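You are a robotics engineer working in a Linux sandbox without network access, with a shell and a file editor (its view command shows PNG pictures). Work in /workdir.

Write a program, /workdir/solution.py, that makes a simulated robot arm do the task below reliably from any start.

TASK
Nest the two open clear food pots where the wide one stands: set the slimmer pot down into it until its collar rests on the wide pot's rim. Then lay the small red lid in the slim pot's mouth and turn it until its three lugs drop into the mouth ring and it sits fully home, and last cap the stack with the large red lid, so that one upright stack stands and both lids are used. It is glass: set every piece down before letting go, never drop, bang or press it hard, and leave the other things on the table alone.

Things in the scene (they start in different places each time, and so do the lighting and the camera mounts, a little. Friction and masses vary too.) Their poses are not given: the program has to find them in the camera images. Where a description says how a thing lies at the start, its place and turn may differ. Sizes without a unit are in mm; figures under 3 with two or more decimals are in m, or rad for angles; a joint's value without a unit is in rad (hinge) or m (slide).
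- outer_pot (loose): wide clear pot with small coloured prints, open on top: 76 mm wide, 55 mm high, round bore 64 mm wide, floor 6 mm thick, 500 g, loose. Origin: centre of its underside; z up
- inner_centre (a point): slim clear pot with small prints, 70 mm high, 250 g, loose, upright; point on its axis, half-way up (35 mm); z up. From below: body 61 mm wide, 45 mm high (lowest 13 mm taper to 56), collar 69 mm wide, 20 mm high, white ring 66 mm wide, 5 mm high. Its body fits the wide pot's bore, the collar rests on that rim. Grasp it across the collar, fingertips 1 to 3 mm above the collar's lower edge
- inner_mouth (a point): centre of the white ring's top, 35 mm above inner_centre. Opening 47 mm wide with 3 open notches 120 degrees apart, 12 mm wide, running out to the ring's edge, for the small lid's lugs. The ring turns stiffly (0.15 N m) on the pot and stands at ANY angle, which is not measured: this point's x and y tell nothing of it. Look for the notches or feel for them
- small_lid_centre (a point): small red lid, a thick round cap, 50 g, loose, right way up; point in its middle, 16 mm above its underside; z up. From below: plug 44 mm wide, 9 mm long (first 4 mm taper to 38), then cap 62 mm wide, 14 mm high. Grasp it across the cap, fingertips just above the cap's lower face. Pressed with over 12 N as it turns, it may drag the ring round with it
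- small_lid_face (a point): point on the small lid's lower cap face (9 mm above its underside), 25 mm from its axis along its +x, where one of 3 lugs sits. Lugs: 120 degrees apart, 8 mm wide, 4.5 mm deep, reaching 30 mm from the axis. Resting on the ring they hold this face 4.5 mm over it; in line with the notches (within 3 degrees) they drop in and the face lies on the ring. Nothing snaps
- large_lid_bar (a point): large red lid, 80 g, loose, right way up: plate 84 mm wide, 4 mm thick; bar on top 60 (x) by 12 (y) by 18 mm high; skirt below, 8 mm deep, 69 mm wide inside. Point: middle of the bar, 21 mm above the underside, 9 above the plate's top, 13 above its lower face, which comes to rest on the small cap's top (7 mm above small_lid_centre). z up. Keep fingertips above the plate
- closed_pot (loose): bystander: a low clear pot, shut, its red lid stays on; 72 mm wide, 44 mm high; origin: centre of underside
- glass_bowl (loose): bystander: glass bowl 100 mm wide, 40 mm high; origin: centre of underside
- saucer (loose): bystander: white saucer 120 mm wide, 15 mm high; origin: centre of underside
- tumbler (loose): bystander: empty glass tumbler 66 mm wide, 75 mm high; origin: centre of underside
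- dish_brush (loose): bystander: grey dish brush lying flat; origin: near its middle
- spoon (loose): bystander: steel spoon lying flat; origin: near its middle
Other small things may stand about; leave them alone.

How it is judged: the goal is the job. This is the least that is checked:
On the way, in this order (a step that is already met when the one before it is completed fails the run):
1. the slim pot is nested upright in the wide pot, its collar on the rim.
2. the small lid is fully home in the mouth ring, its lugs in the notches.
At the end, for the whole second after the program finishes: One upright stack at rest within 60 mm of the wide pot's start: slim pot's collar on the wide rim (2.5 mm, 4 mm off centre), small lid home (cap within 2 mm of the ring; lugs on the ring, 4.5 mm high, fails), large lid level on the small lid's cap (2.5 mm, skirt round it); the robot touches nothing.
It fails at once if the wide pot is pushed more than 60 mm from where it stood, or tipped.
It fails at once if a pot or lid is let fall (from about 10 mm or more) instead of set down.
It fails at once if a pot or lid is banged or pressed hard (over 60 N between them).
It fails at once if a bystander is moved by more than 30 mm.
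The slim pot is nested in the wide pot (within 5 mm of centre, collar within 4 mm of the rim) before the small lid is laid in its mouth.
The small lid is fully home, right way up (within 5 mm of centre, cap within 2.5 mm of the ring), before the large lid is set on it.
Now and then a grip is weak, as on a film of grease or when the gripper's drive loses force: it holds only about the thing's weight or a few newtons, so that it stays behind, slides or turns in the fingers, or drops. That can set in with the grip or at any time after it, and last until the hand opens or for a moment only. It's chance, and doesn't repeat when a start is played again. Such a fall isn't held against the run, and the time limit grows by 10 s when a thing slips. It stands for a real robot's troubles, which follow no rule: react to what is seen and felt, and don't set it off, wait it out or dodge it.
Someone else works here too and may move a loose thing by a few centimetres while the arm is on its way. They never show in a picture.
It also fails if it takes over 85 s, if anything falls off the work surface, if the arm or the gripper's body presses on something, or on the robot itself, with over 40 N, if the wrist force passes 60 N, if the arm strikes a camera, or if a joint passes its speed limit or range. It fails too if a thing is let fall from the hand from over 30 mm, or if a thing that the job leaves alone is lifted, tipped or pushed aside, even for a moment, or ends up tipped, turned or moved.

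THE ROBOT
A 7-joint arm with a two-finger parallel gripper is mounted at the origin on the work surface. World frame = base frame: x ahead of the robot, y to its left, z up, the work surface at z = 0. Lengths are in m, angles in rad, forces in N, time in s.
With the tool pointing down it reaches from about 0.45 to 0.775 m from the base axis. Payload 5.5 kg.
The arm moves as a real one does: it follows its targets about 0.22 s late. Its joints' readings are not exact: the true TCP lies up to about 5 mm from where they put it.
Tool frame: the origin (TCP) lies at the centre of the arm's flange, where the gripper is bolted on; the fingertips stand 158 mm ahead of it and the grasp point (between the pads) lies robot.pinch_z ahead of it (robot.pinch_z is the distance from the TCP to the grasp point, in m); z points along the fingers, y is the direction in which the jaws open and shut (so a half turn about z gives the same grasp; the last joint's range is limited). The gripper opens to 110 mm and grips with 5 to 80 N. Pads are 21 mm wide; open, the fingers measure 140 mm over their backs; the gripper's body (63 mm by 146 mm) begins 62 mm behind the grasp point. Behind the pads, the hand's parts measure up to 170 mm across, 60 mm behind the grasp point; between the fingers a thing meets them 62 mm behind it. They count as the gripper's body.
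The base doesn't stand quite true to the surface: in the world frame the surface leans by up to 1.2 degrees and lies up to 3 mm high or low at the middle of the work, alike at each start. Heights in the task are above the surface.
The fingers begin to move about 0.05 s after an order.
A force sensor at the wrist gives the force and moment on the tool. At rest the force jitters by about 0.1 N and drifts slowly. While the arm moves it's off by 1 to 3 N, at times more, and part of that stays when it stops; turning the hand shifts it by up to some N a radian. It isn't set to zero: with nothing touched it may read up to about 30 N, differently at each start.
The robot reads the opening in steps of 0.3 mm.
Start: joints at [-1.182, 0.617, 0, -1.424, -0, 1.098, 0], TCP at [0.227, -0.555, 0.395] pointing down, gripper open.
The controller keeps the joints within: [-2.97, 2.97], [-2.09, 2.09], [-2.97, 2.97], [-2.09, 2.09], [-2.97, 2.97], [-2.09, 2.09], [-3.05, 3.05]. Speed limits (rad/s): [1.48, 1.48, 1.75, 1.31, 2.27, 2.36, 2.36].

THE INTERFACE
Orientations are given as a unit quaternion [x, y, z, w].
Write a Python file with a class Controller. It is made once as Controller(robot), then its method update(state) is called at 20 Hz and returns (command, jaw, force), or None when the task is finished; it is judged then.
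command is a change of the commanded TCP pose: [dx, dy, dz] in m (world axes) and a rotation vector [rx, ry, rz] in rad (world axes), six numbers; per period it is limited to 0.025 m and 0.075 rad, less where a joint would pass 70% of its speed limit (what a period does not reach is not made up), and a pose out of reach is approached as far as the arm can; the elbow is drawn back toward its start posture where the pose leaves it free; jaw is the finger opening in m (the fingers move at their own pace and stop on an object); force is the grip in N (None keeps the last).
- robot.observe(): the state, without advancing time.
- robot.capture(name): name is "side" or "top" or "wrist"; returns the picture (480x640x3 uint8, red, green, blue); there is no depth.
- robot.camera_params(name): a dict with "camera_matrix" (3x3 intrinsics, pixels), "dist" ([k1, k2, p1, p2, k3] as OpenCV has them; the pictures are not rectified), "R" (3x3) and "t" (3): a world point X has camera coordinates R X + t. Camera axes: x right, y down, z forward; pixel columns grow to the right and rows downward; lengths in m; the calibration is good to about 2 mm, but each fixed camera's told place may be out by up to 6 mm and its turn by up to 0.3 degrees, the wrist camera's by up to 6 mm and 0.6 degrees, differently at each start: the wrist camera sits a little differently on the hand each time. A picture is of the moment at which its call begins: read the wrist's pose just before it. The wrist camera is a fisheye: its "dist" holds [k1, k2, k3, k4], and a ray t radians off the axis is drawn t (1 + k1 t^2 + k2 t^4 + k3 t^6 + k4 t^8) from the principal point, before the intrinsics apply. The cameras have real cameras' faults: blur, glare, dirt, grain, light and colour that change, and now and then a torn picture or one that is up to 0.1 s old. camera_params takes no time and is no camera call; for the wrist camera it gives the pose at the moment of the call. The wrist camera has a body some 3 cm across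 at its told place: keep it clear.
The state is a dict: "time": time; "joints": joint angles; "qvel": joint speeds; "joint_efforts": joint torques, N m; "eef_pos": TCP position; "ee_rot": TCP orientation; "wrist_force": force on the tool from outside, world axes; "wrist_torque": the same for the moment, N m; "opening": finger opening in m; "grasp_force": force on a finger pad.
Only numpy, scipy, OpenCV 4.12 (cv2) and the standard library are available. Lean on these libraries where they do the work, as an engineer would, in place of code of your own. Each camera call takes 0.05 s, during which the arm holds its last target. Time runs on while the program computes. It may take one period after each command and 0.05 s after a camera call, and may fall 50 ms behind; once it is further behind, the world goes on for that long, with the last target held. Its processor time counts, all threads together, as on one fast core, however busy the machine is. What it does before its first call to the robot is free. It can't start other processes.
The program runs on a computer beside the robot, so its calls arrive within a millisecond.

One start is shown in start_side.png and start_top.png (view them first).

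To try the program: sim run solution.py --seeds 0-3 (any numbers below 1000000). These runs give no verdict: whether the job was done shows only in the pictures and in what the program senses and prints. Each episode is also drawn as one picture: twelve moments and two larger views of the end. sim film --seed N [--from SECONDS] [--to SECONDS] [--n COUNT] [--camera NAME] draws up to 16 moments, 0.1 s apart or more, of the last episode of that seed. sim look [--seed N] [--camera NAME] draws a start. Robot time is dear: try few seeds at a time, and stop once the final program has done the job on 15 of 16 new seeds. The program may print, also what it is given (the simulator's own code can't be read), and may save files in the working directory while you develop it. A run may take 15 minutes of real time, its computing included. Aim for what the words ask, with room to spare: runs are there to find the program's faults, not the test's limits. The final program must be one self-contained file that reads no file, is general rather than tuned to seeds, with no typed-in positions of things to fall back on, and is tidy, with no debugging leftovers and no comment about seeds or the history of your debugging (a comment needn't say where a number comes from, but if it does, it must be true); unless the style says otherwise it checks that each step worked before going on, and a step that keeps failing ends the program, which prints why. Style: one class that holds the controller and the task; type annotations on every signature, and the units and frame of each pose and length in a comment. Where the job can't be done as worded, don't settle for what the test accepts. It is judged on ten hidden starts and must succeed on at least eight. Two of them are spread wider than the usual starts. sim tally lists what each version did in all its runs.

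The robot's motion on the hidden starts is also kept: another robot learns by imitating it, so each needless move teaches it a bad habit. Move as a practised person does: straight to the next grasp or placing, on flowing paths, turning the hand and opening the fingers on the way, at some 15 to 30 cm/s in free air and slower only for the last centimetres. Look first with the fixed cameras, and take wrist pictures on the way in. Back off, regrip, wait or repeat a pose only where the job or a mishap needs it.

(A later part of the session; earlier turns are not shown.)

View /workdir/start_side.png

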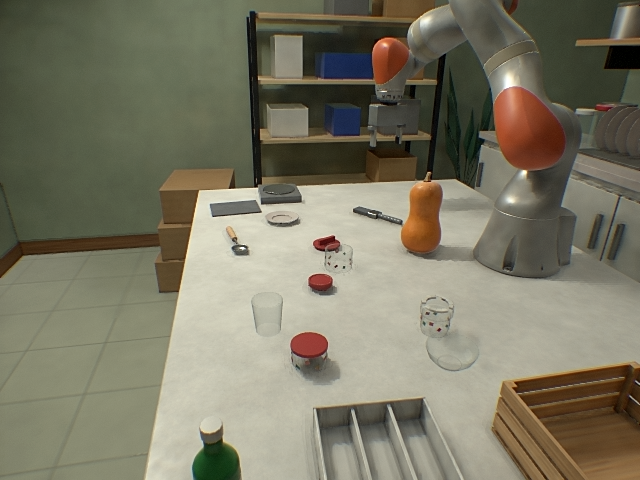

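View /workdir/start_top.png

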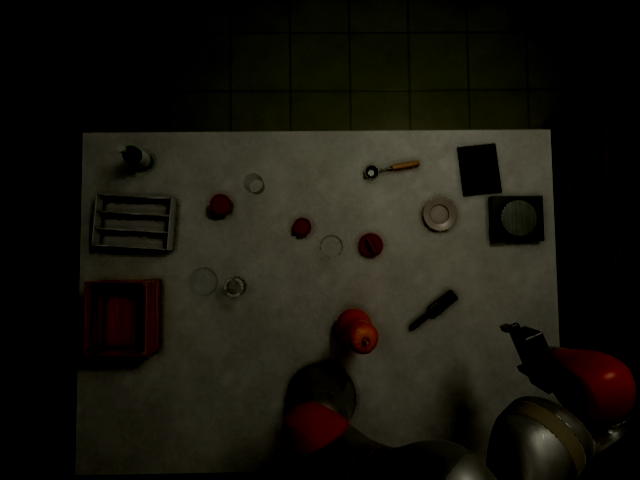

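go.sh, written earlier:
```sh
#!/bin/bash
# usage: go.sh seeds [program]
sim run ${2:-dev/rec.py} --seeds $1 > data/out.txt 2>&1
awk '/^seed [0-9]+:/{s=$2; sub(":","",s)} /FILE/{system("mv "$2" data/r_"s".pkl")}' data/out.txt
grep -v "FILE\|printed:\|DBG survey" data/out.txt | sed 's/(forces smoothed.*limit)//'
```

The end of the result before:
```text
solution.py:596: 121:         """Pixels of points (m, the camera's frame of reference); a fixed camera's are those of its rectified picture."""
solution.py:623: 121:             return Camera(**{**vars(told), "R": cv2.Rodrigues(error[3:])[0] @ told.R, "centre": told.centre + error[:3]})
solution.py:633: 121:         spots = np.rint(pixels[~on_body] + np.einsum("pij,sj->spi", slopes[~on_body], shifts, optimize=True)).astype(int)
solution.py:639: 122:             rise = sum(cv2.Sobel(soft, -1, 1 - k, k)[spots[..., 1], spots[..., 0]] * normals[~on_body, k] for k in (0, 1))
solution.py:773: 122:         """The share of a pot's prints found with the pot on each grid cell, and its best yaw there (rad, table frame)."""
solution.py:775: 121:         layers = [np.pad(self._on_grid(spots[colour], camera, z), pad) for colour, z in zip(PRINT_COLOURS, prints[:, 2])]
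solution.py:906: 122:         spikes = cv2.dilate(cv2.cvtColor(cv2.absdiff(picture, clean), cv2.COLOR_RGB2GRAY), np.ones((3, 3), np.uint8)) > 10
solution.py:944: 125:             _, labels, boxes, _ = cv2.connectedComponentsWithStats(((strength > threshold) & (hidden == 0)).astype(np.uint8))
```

```bash
cd /workdir && python3 - <<'E'
import sys; sys.path.insert(0,'dev')
from ed import Ed
e=Ed()
e.r('''"""Pixels of points (m, the camera's frame of reference); a fixed camera's are those of its rectified picture."""''','''"""Pixels of points (m, the camera's frame of reference); for a fixed camera, in its rectified picture."""''')
e.r('''            return Camera(**{**vars(told), "R": cv2.Rodrigues(error[3:])[0] @ told.R, "centre": told.centre + error[:3]})
''','''            turn = cv2.Rodrigues(error[3:])[0]
            return Camera(**{**vars(told), "R": turn @ told.R, "centre": told.centre + error[:3]})
''')
e.r('''        spots = np.rint(pixels[~on_body] + np.einsum("pij,sj->spi", slopes[~on_body], shifts, optimize=True)).astype(int)
''','''        spots = pixels[~on_body] + np.einsum("pij,sj->spi", slopes[~on_body], shifts, optimize=True)
        columns, rows = np.moveaxis(np.rint(spots).astype(int), -1, 0)
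''')
e.r("[spots[..., 1], spots[..., 0]] * normals[~on_body, k]","[rows, columns] * normals[~on_body, k]")
e.r('''"""The share of a pot's prints found with the pot on each grid cell, and its best yaw there (rad, table frame)."""''','''"""The share of its prints found with a pot on each grid cell, and its best yaw there (rad, table frame)."""''')
e.r('''        layers = [np.pad(self._on_grid(spots[colour], camera, z), pad) for colour, z in zip(PRINT_COLOURS, prints[:, 2])]
''','''        layers = [np.pad(self._on_grid(spots[colour], camera, z), pad)
                  for colour, z in zip(PRINT_COLOURS, prints[:, 2])]
''')
e.r('''        spikes = cv2.dilate(cv2.cvtColor(cv2.absdiff(picture, clean), cv2.COLOR_RGB2GRAY), np.ones((3, 3), np.uint8)) > 10
''','''        removed = cv2.cvtColor(cv2.absdiff(picture, clean), cv2.COLOR_RGB2GRAY)
        spikes = cv2.dilate(removed, np.ones((3, 3), np.uint8)) > 10
''')
e.r('''            _, labels, boxes, _ = cv2.connectedComponentsWithStats(((strength > threshold) & (hidden == 0)).astype(np.uint8))
''','''            coloured = (strength > threshold) & (hidden == 0)
            _, labels, boxes, _ = cv2.connectedComponentsWithStats(coloured.astype(np.uint8))
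''')
e.save()
E
sim run solution.py --seeds 100-103
```

```text
seed 100: ran (22.62 s, 0.23 s of it while the program computed)
  peaks (forces smoothed over 0.04 s; joint_speed as a share of its limit): {'wrist_N': 13.04, 'joint_speed': 0.55}
  printed:
    The stack is complete after 21.3 s.
seed 101: ran (25.2 s, 0.2 s of it while the program computed)
  peaks (forces smoothed over 0.04 s; joint_speed as a share of its limit): {'wrist_N': 18.31, 'joint_speed': 0.51}
  printed:
    The stack is complete after 23.9 s.
seed 102: ran (23.02 s, 0.22 s of it while the program computed)
  peaks (forces smoothed over 0.04 s; joint_speed as a share of its limit): {'wrist_N': 15.02, 'joint_speed': 0.49}; upsets: ['inner_pot was moved 26 mm at 1.4 s']
  printed:
    The stack is complete after 21.7 s.
seed 103: ran (23.32 s, 0.22 s of it while the program computed)
  peaks (forces smoothed over 0.04 s; joint_speed as a share of its limit): {'wrist_N': 11.35, 'joint_speed': 0.44}; upsets: ['inner_pot was moved 18 mm at 2.9 s']
  printed:
    The stack is complete after 22.0 s.
seed 100 drawn, picture: /workdir/pics/film_61_100.png
seed 101 drawn, picture: /workdir/pics/film_61_101.png
seed 102 drawn, picture: /workdir/pics/film_61_102.png
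seed 103 drawn, picture: /workdir/pics/film_61_103.png
4 run
```

View /workdir/pics/film_61_100.png

```bash
cd /workdir && sim run solution.py --seeds 104-107 | sed 's/(forces smoothed.*limit)//' | grep -v printed:
```

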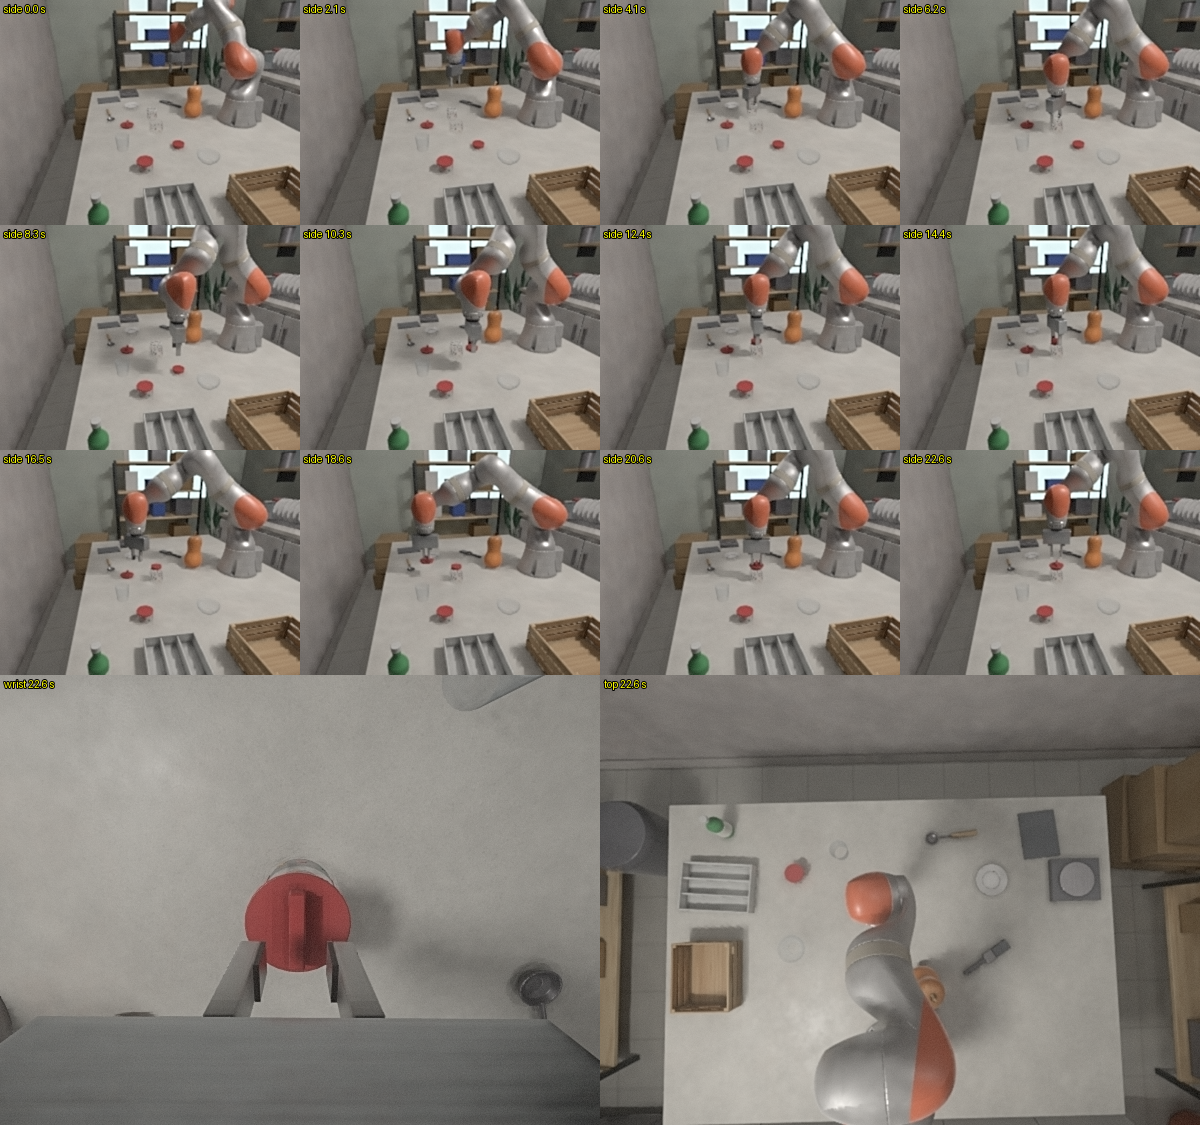

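```text
seed 104: ran (21.12 s, 0.22 s of it while the program computed)
  peaks : {'wrist_N': 13.22, 'joint_speed': 0.43}
    The stack is complete after 19.8 s.
seed 105: ran (25.45 s, 0.2 s of it while the program computed)
  peaks : {'wrist_N': 12.66, 'joint_speed': 0.54}; upsets: ['inner_pot was moved 29 mm at 3.5 s']
    The stack is complete after 24.1 s.
seed 106: ran (29.81 s, 0.21 s of it while the program computed)
  peaks : {'wrist_N': 13.87, 'joint_speed': 0.41}
    13.6 s, small lid: it lies [-0.  -0.4  4.3] mm from its seat.
    The stack is complete after 28.5 s.
seed 107: ran (24.66 s, 0.21 s of it while the program computed)
  peaks : {'wrist_N': 14.54, 'joint_speed': 0.54}
    The stack is complete after 23.4 s.
seed 104 drawn, picture: /workdir/pics/film_65_104.png
seed 105 drawn, picture: /workdir/pics/film_65_105.png
seed 106 drawn, picture: /workdir/pics/film_65_106.png
seed 107 drawn, picture: /workdir/pics/film_65_107.png
4 run
```

```bash
cd /workdir && sim film --seed 106 --from 9.5 --to 21.5 --n 16 --camera wrist; sim run solution.py --seeds 108-111 | sed 's/(forces smoothed.*limit)//' | grep -v printed:
```

```text
picture: /workdir/pics/part_2_106.png
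seed 108: ran (24.87 s, 0.22 s of it while the program computed)
  peaks : {'wrist_N': 15.48, 'joint_speed': 0.53}; upsets: ['inner_pot was moved 27 mm at 2.9 s']
    The stack is complete after 23.6 s.
seed 109: ran (23.24 s, 0.24 s of it while the program computed)
  peaks : {'wrist_N': 12.14, 'joint_speed': 0.46}
    The stack is complete after 21.9 s.
seed 110: ran (22.37 s, 0.23 s of it while the program computed)
  peaks : {'wrist_N': 16.46, 'joint_speed': 0.44}
    The stack is complete after 21.1 s.
seed 111: stopped at 10.27 s: the force at the wrist passed 60 N (10.27 s, 0.28 s of it while the program computed)
  peaks : {'wrist_N': 70.13, 'joint_speed': 0.45}
seed 108 drawn, picture: /workdir/pics/film_69_108.png
seed 109 drawn, picture: /workdir/pics/film_69_109.png
seed 110 drawn, picture: /workdir/pics/film_69_110.png
seed 111 drawn, picture: /workdir/pics/film_69_111.png
4 run
```

View /workdir/pics/film_69_111.png

View /workdir/pics/part_2_106.png

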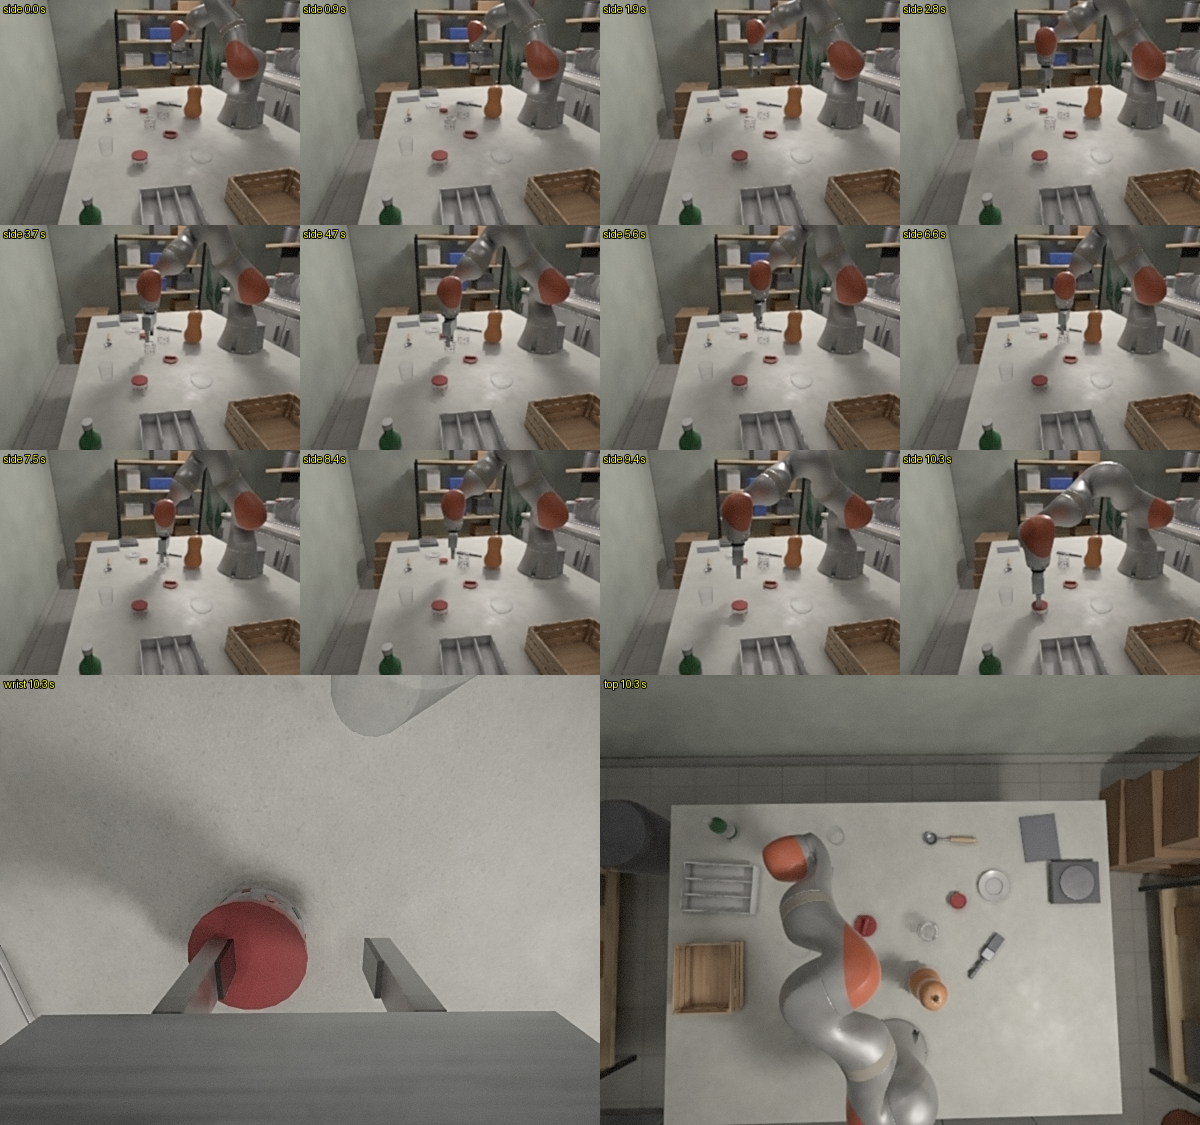

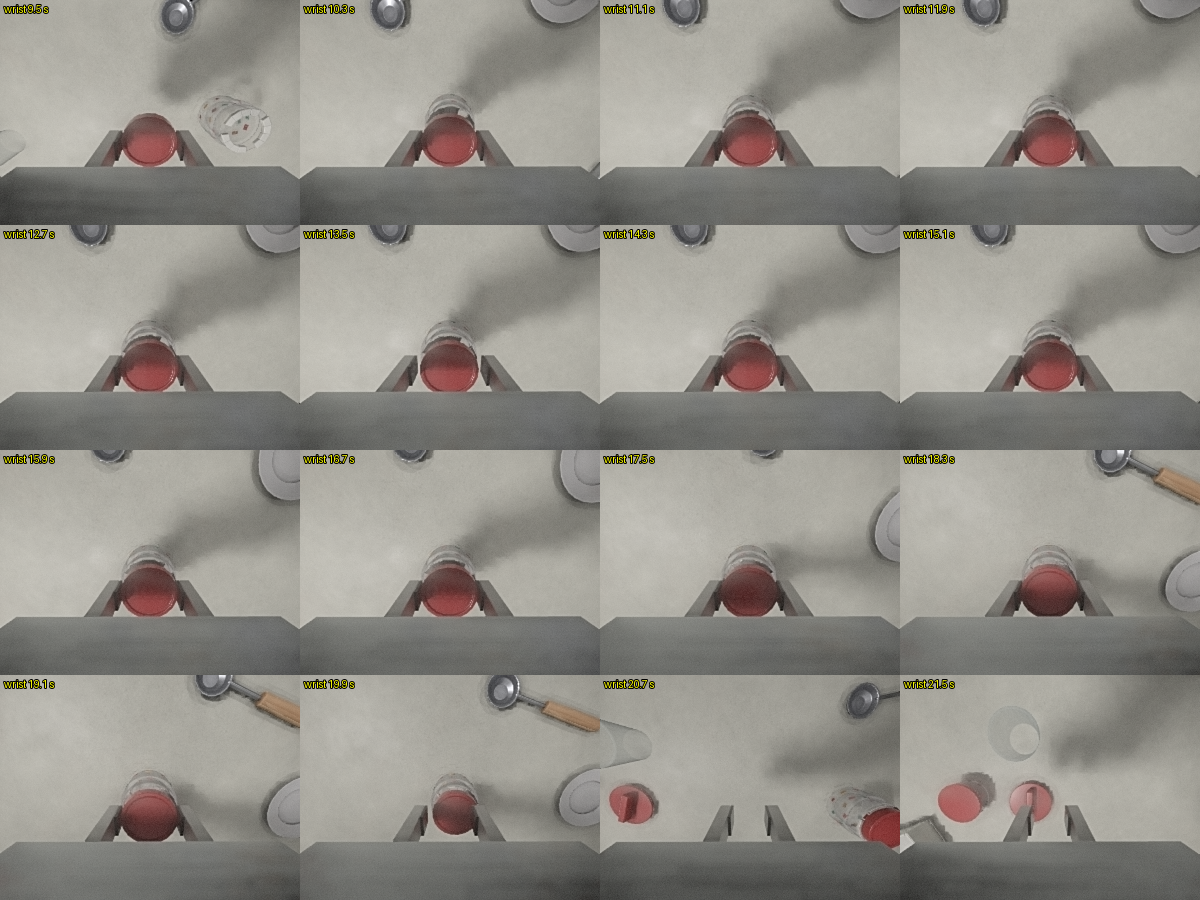

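```bash
cd /workdir && dev/go.sh 111; python3 dev/show.py 111 8 11 | cut -c1-200; cat dev/side2.py dev/off.py; ls data
```

```text
seed 111: stopped at 10.45 s: the force at the wrist passed 60 N (10.45 s, 0.3 s of it while the program computed)
  peaks : {'wrist_N': 78.43, 'joint_speed': 0.45}
    7.6 JUMP slim 2.5 [-9. -7. -0.]; slim touch 0.0 slide [-0.1 -0.2 -2.3] | seen [1.  0.1 0.2]
1 run
8.95 [590.2  16.8 115. ] v261 small - => [667.5 275.    0. ] 10.0 cpu0.007
9.20 [618.   69.7 115. ] v244 small - => [667.5 275.    0. ] 10.0 cpu0.008
9.45 [641.3 128.9 115. ] v258 small - => [667.5 275.    0. ] 10.0 cpu0.022
9.60 [652.1 166.6 115. ] v245 small - => [667.5 275.    0. ] 10.0 cpu0.024
9.75 [660.3 203.9 115. ] v239 small - => [667.5 275.    0. ] 10.0 cpu0.025
9.90 [665.  235.7 113.1] v191 small - => [667.5 275.    0. ] 10.0 cpu0.020
10.05 [667.1 258.9 100.7] v165 small - => [667.5 275.    0. ] 10.0 cpu0.019
10.20 [667.7 271.1  78.1] v169 small - => [667.5 275.    0. ] 10.0 cpu0.026
10.35 [667.7 274.3  53.5] v149 small - => [667.5 275.    0. ] 10.0 cpu0.026
import sys; sys.path.insert(0,'dev')
from show import *
import io,contextlib
for sd in range(22):
    d=pickle.load(open(f'data/s_{sd}.pkl','rb')); R=[]
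    for black in (0,1):
        if black: d['top']=(d['top'][0],[d['top'][1][0]*0])
        c=S.Controller(Fake(d)); c._sense(d['st']); b=io.StringIO()
        with contextlib.redirect_stdout(b): ok=c._survey(list(S.SIZES))
        R.append((np.array([p.pos[:2] for p in c.pieces.values()]),c.pieces['large'].yaw))
    print(sd,ok,np.linalg.norm(R[0][0]-R[1][0],axis=1)*1e3,'%.0f'%np.degrees(c._wrap(2*(R[0][1]-R[1][1]))/2), 'gaps',np.sort(S.pdist(R[0][0]))[:2]*1e3, R[0][0][3]*1e3)
# bar contrast in recorded wrist frames, and on smooth red lids (the small lid's centre stands in for none)
for sd in (0,1,2,3,4,5,11):
    D=load(sd); c=S.Controller(None); c.eye=D['eye']; o=[]
    for d in D['ims']:
        if 'watch' not in d or 'large' not in d['watch']: continue
        im=np.load(d['file']); c.opening=d['opening']; h=c._hand_mask(); cam=c._moved(c.eye,d['R'],d['pos']); P=d['pieces']['large']
        p=c._fit_disc('large',cam,c._red_outlines(c._chroma(im),h),np.r_[P['pos'][:2],P['level'],0,0],np.array([.05,.05,.004,1,1e-4]),.075)
        if p is not None: y,k=c._find_bar(im[...,0].astype(np.float32),cam,p[:3],h); o.append(f'{np.degrees(y):.0f}/{k*1e3:.0f}')
    print(sd,*o[:22])
import sys,pickle,time,numpy as np,cv2
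sys.path.insert(0,'/workdir'); import solution as S
np.set_printoptions(precision=3,suppress=True,linewidth=220)
class Fake:
    def __init__(s,d): s.d=d; s.n={}
    def camera_params(s,n): return s.d[n][0]
    def capture(s,n): k=s.n[n]=s.n.get(n,-1)+1; I=s.d[n][1]; return I[k%len(I)]
if __name__=='__main__':
  out=[];o2=[]
  for sd in range(22):
    d=pickle.load(open(f'data/s_{sd}.pkl','rb')); c=S.Controller(Fake(d)); c._sense(d['st'])
    t=time.process_time(); a=c._calibrate_eye(); t1=time.process_time(); b=c._survey(list(S.SIZES)); t2=time.process_time()
    print(sd,a,b,c.robot.n,c.eye.centre*1e3,round(t1-t,3),round(t2-t1,3))
    v=d['top'][1][0]; v=np.clip(v*(150/np.median(v[160:360,180:460]+1.)),0,255).astype(np.uint8); v=cv2.resize(v,None,fx=2,fy=2); cam=c._told_camera('top')
    for n,p in c.pieces.items():
        u=c._project(cam,p.pos+[0,0,S.SIZES[n][1]])*2+.5; cv2.putText(v,n,(int(u[0]),int(u[1])-25),0,.5,(0,0,255)); cv2.circle(v,(int(u[0]),int(u[1])),2,(0,255,255),-1)
        if n=='large':
            w=c._project(cam,p.pos+[.06*np.cos(p.yaw),.06*np.sin(p.yaw),.03])*2; cv2.line(v,(int(u[0]),int(u[1])),(int(w[0]),int(w[1])),(0,255,0))
    out.append(v[320:640,400:880])
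  cv2.imwrite('pics/a.png',np.vstack([np.hstack(out[i*4:i*4+4]) for i in range(5)])[...,::-1])
hand.pkl
out.txt
p1.pkl
p3.pkl
r_0
r_0.pkl
r_1
r_11
r_111
r_12
r_13
r_14
r_17
r_2
r_22
r_23
r_24
r_25
r_26
r_27
r_3
r_30
r_31
r_32
r_33
r_34
r_35
r_4
r_5
r_8
r_9
s_0.pkl
s_1.pkl
s_10.pkl
s_11.pkl
s_12.pkl
s_13.pkl
s_14.pkl
s_15.pkl
s_16.pkl
s_17.pkl
s_18.pkl
s_19.pkl
s_2.pkl
s_20.pkl
s_21.pkl
s_3.pkl
s_4.pkl
s_5.pkl
s_6.pkl
s_7.pkl
s_8.pkl
s_9.pkl
```

```bash
cd /workdir && cat > dev/sur.py <<'E'
import sys,glob; sys.path.insert(0,'dev')
from show import *
np.set_printoptions(precision=2)
def start(sd):
    try: return pickle.load(open(f'data/s_{sd}.pkl','rb'))
    except FileNotFoundError: pass
    D=load(sd); d={'st':D['ims'][0]['st']}
    for n,k in (('side',3),('top',1),('wrist',1)):
        L=[i for i in D['ims'] if i['name']==n][:k]; d[n]=(L[0]['par'],[np.load(i['file']) for i in L])
    return d
SEEDS=list(range(28))+list(range(30,36))+sorted(int(x.split('_')[1]) for x in glob.glob('data/r_???'))
class C(S.Controller):
    def _peaks(s,a,b):
        P=S.Controller._peaks(a,b)
        for p in P: p.side=a[p.cell]; p.raw=p.score
        s.P.append(P); return P
def run(sd,black=False):
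    d=start(sd)
    if black: d['top']=(d['top'][0],[d['top'][1][0]*0])
    c=C(Fake(d)); c.P=[]; c._sense(d['st']); c.ok=c._survey(list(S.SIZES)); return c,d
if __name__=='__main__':
    sd=int(sys.argv[1]); c,d=run(sd)
    for n,P in zip(S.SIZES,c.P): print(n,c.pieces[n].pos*1e3,[f'{p.place*1e3} side {p.side:.2f} top {p.raw-p.side:.2f} tot {p.score:.2f}' for p in P])
    sv=cv2.undistort(np.mean(d['side'][1],0).astype(np.float32),d['side'][0]['camera_matrix'],np.array(d['side'][0]['dist']))
    tv=cv2.undistort(d['top'][1][0].astype(np.float32),d['top'][0]['camera_matrix'],np.array(d['top'][0]['dist']))
    f=lambda v,r:np.vstack([v,np.dstack([r*255]*3)])
    A=f(sv[190:370,200:440],c._redness(sv)[190:370,200:440]); B=f(tv[160:340,180:420],c._redness(tv)[160:340,180:420])
    cv2.imwrite('pics/a.png',cv2.resize(np.hstack([A,B]),None,fx=3.5,fy=3.5,interpolation=cv2.INTER_CUBIC)[...,::-1].clip(0,255))
E
python3 dev/sur.py 111
```

View /workdir/pics/a.png

```text
wide [ 455.  -127.5    0. ] ['[ 455.  -127.5] side 0.87 top 0.06 tot 0.93', '[ 570. -240.] side 0.52 top 0.09 tot 0.60', '[540.  -32.5] side 0.47 top 0.07 tot 0.55']
slim [572.5   7.5   0. ] ['[572.5   7.5] side 0.90 top 0.13 tot 1.04', '[ 565.  -207.5] side 0.57 top 0.08 tot 0.65', '[ 417.5 -345. ] side 0.54 top 0.06 tot 0.60']
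small [667.5 275.    0. ] ['[667.5 275. ] side 0.63 top 0.00 tot 0.63', '[482.5 122.5] side 0.53 top 0.00 tot 0.53', '[ 567.5 -232.5] side 0.35 top 0.00 tot 0.35']
large [480.  112.5   0. ] ['[480.  112.5] side 0.57 top 0.00 tot 0.68', '[665.  267.5] side 0.47 top 0.00 tot 0.29', '[ 580. -260.] side 0.33 top 0.00 tot 0.45']
closed [495.  167.5   0. ] ['[495.  167.5] side 0.58 top 0.22 tot 0.68', '[675.  312.5] side 0.74 top 0.00 tot 0.92', '[ 590.  -182.5] side 0.35 top 0.00 tot 0.23']
[ WARN:0@0.626] global loadsave.cpp:1063 imwrite_ Unsupported depth image for selected encoder is fallbacked to CV_8U.
```

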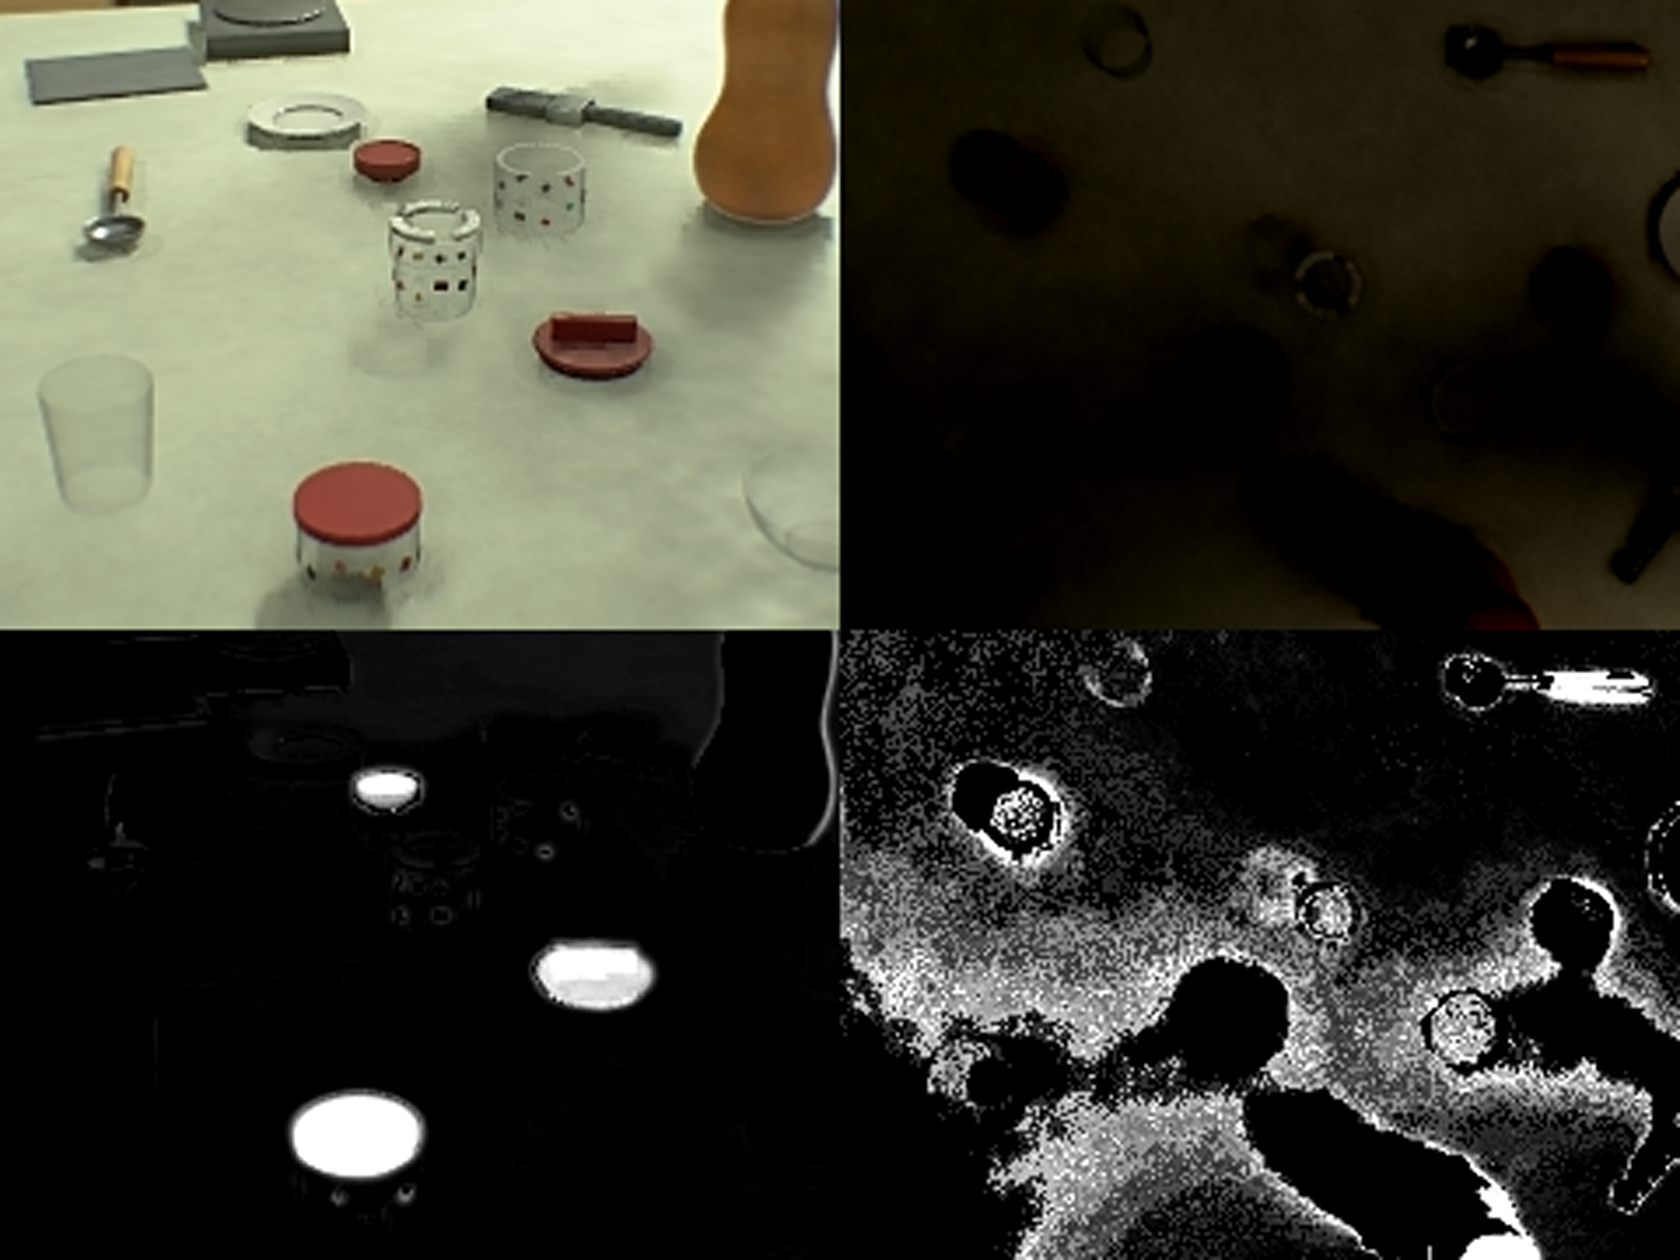

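```bash
cd /workdir && cat > dev/sur2.py <<'E'
import sys; sys.path.insert(0,'dev')
from sur import *
rows=[]
for sd in SEEDS:
    c,d=run(sd); P=dict(zip(S.SIZES,c.P))
    print(sd,' | '.join(n+' '+' '.join(('*' if np.linalg.norm(p.place-c.pieces[n].pos[:2])<.025 else '')+f'{p.side:.2f}+{p.raw-p.side:.2f}' for p in P[n]) for n in S.DISCS), c.pieces['small'].pos[:2])
    cam=c._told_camera('side'); sv=cv2.undistort(np.mean(d['side'][1],0).astype(np.float32),cam.K,cam.dist); r=c._redness(sv)
    p=min(P['small'],key=lambda p:np.linalg.norm(p.place-(c.pieces['small'].pos[:2] if sd!=111 else [.567,-.232])))
    u=c._project(cam,np.r_[p.place,.015]).round().astype(int); w=np.s_[u[1]-12:u[1]+12,u[0]-20:u[0]+20]
    t=cv2.resize(np.vstack([sv[w],np.dstack([r[w]*255]*3)]),None,fx=5,fy=5,interpolation=cv2.INTER_NEAREST).clip(0,255).astype(np.uint8)
    a=np.linspace(0,6.28,30)
    for z in (.0088,.0225):
        for q in c._project(cam,np.c_[p.place[0]+.0303*np.cos(a),p.place[1]+.0303*np.sin(a),a*0+z]): cv2.circle(t,tuple(int(x) for x in ((q-u+[20.5,36.5])*5)),0,(0,255,0))
    cv2.putText(t,f'{sd} {p.side:.2f}',(2,14),0,.5,(0,0,255)); rows.append(t)
while len(rows)%9: rows.append(rows[0]*0)
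cv2.imwrite('pics/a.png',np.vstack([np.hstack(rows[i:i+9]) for i in range(0,len(rows),9)])[...,::-1])
E
python3 dev/sur2.py
```

View /workdir/pics/a.png

```text
0 small *0.78+0.40 0.47+0.45 0.52+0.34 | large *0.67+0.80 0.12+0.56 0.46+0.17 | closed *0.78+0.82 0.52+0.00 0.52+0.00 [0.58 0.13]
1 small *0.68+0.85 0.54+0.35 0.53+0.19 | large *0.70+0.83 0.43+0.28 0.10+0.58 | closed *0.79+0.84 0.56+0.00 0.43+0.08 [ 0.66 -0.01]
2 small *0.85+0.71 0.52+0.42 0.49+0.32 | large *0.83+0.73 0.55+0.39 0.50+0.35 | closed *0.78+0.72 0.55+0.00 0.48+0.06 [ 0.61 -0.07]
3 small *0.82+0.80 0.43+0.46 0.43+0.38 | large *0.68+0.80 0.49+0.30 0.54+0.15 | closed *0.71+0.38 0.52+0.00 0.46+0.00 [ 0.58 -0.29]
4 small *0.71+0.90 0.58+0.49 0.55+0.30 | large *0.65+0.74 0.43+0.39 0.40+0.29 | closed *0.81+0.89 0.57+0.00 0.47+0.00 [0.68 0.11]
5 small *0.83+0.88 0.50+0.46 0.54+0.35 | large *0.71+0.86 0.47+0.27 0.55+0.19 | closed *0.77+0.86 0.53+0.00 0.51+0.00 [0.57 0.17]
6 small *0.70+0.71 0.49+0.44 0.46+0.32 | large *0.69+0.67 0.16+0.71 0.41+0.32 | closed *0.77+0.76 0.40+0.07 0.42+0.05 [0.6  0.14]
7 small *0.63+0.85 0.54+0.48 0.35+0.37 | large *0.60+0.85 0.43+0.29 0.27+0.37 | closed *0.56+0.82 0.50+0.00 0.42+0.05 [ 0.5  -0.19]
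8 small *0.70+0.00 0.57+0.00 0.46+0.00 | large *0.73+0.00 0.49+0.00 0.44+0.00 | closed *0.79+0.00 0.48+0.00 0.47+0.00 [ 0.62 -0.05]
9 small *0.79+0.83 0.50+0.47 0.52+0.34 | large *0.77+0.76 0.44+0.47 0.49+0.28 | closed *0.76+0.91 0.53+0.00 0.52+0.00 [ 0.49 -0.17]
10 small *0.80+0.79 0.52+0.43 0.51+0.32 | large *0.77+0.80 0.44+0.53 0.46+0.31 | closed *0.72+0.78 0.52+0.00 0.51+0.00 [0.7 0. ]
11 small *0.68+0.82 0.55+0.35 0.44+0.36 | large *0.68+0.71 0.41+0.26 0.51+0.12 | closed *0.80+0.82 0.65+0.00 0.46+0.07 [0.42 0.19]
12 small *0.71+0.79 0.55+0.37 0.58+0.33 | large *0.67+0.79 0.10+0.65 0.41+0.31 | closed *0.71+0.77 0.60+0.00 0.48+0.08 [0.6  0.08]
13 small *0.80+0.82 0.48+0.35 0.56+0.26 | large *0.71+0.81 0.47+0.29 0.11+0.45 | closed *0.77+0.83 0.15+0.46 0.46+0.09 [ 0.47 -0.15]
14 small *0.81+0.88 0.44+0.34 0.57+0.18 | large *0.68+0.80 0.46+0.31 0.49+0.11 | closed *0.68+0.87 0.46+0.07 0.43+0.08 [ 0.72 -0.02]
15 small *0.75+0.85 0.58+0.40 0.55+0.36 | large *0.72+0.84 0.41+0.30 0.50+0.21 | closed *0.83+0.88 0.59+0.00 0.46+0.06 [0.6  0.19]
16 small *0.44+0.89 0.52+0.35 0.42+0.38 | large *0.61+0.82 0.29+0.30 0.40+0.13 | closed *0.63+0.89 0.56+0.00 0.31+0.08 [0.67 0.08]
17 small *0.46+0.80 0.56+0.33 0.53+0.19 | large *0.66+0.78 0.30+0.29 0.38+0.09 | closed *0.65+0.79 0.13+0.51 0.53+0.05 [0.52 0.19]
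18 small *0.75+0.82 0.58+0.45 0.58+0.33 | large *0.69+0.81 0.38+0.53 0.35+0.29 | closed *0.78+0.78 0.58+0.00 0.44+0.08 [0.5  0.31]
19 small *0.70+0.66 0.64+0.35 0.35+0.37 | large *0.73+0.82 0.10+0.64 0.38+0.36 | closed *0.63+0.70 0.67+0.00 0.46+0.10 [0.59 0.07]
20 small *0.71+0.79 0.55+0.38 0.43+0.00 | large 0.10+0.73 0.43+0.32 *0.68+0.00 | closed *0.78+0.73 0.47+0.05 0.48+0.00 [0.57 0.06]
21 small *0.73+0.83 0.54+0.41 0.50+0.33 | large *0.76+0.86 0.46+0.34 0.50+0.18 | closed *0.73+0.72 0.53+0.00 0.52+0.00 [ 0.67 -0.13]
22 small *0.85+0.78 0.48+0.38 0.49+0.35 | large *0.76+0.69 0.13+0.63 0.43+0.31 | closed *0.76+0.71 0.56+0.08 0.52+0.00 [0.54 0.28]
23 small *0.73+0.77 0.51+0.44 0.57+0.33 | large *0.69+0.75 0.16+0.64 0.40+0.34 | closed *0.77+0.79 0.55+0.00 0.47+0.07 [0.64 0.18]
24 small *0.84+0.87 0.54+0.38 0.53+0.13 | large *0.68+0.70 0.48+0.31 0.60+0.15 | closed *0.76+0.80 0.12+0.55 0.26+0.33 [ 0.47 -0.09]
25 small *0.77+0.68 0.54+0.37 0.44+0.31 | large *0.71+0.70 0.15+0.72 0.43+0.36 | closed *0.79+0.68 0.49+0.07 0.41+0.06 [0.62 0.13]
26 small *0.78+0.77 0.56+0.43 0.45+0.35 | large *0.42+0.77 0.13+0.75 0.41+0.32 | closed *0.79+0.73 0.51+0.00 0.37+0.00 [0.49 0.15]
27 small *0.39+0.77 0.59+0.50 0.50+0.38 | large *0.64+0.81 0.42+0.38 0.22+0.30 | closed *0.78+0.87 0.60+0.00 0.11+0.20 [0.7  0.17]
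30 small *0.58+0.69 0.57+0.34 0.40+0.33 | large *0.52+0.73 0.38+0.33 0.10+0.48 | closed *0.68+0.71 0.13+0.41 0.47+0.00 [ 0.41 -0.09]
31 small *0.70+0.76 0.49+0.37 0.50+0.28 | large *0.80+0.82 0.47+0.31 0.47+0.10 | closed *0.79+0.77 0.15+0.56 0.46+0.12 [ 0.46 -0.11]
32 small *0.84+0.95 0.47+0.39 0.45+0.24 | large *0.76+0.25 0.48+0.32 0.57+0.15 | closed *0.75+0.75 0.49+0.08 0.39+0.10 [0.62 0.06]
33 small *0.74+0.90 0.52+0.47 0.41+0.37 | large *0.76+0.77 0.12+0.72 0.43+0.31 | closed *0.76+0.76 0.41+0.06 0.45+0.00 [ 0.37 -0.29]
34 small *0.71+0.96 0.55+0.49 0.52+0.43 | large *0.68+0.80 0.44+0.31 0.42+0.30 | closed *0.78+0.89 0.57+0.00 0.41+0.08 [0.39 0.29]
35 small *0.76+0.75 0.62+0.41 0.50+0.31 | large *0.74+0.66 0.15+0.80 0.46+0.34 | closed *0.81+0.64 0.54+0.00 0.50+0.00 [ 0.55 -0.25]
111 small *0.63+0.00 0.53+0.00 0.35+0.00 | large *0.57+0.00 0.47+0.00 0.33+0.00 | closed *0.58+0.22 0.74+0.00 0.35+0.00 [0.67 0.28]
```

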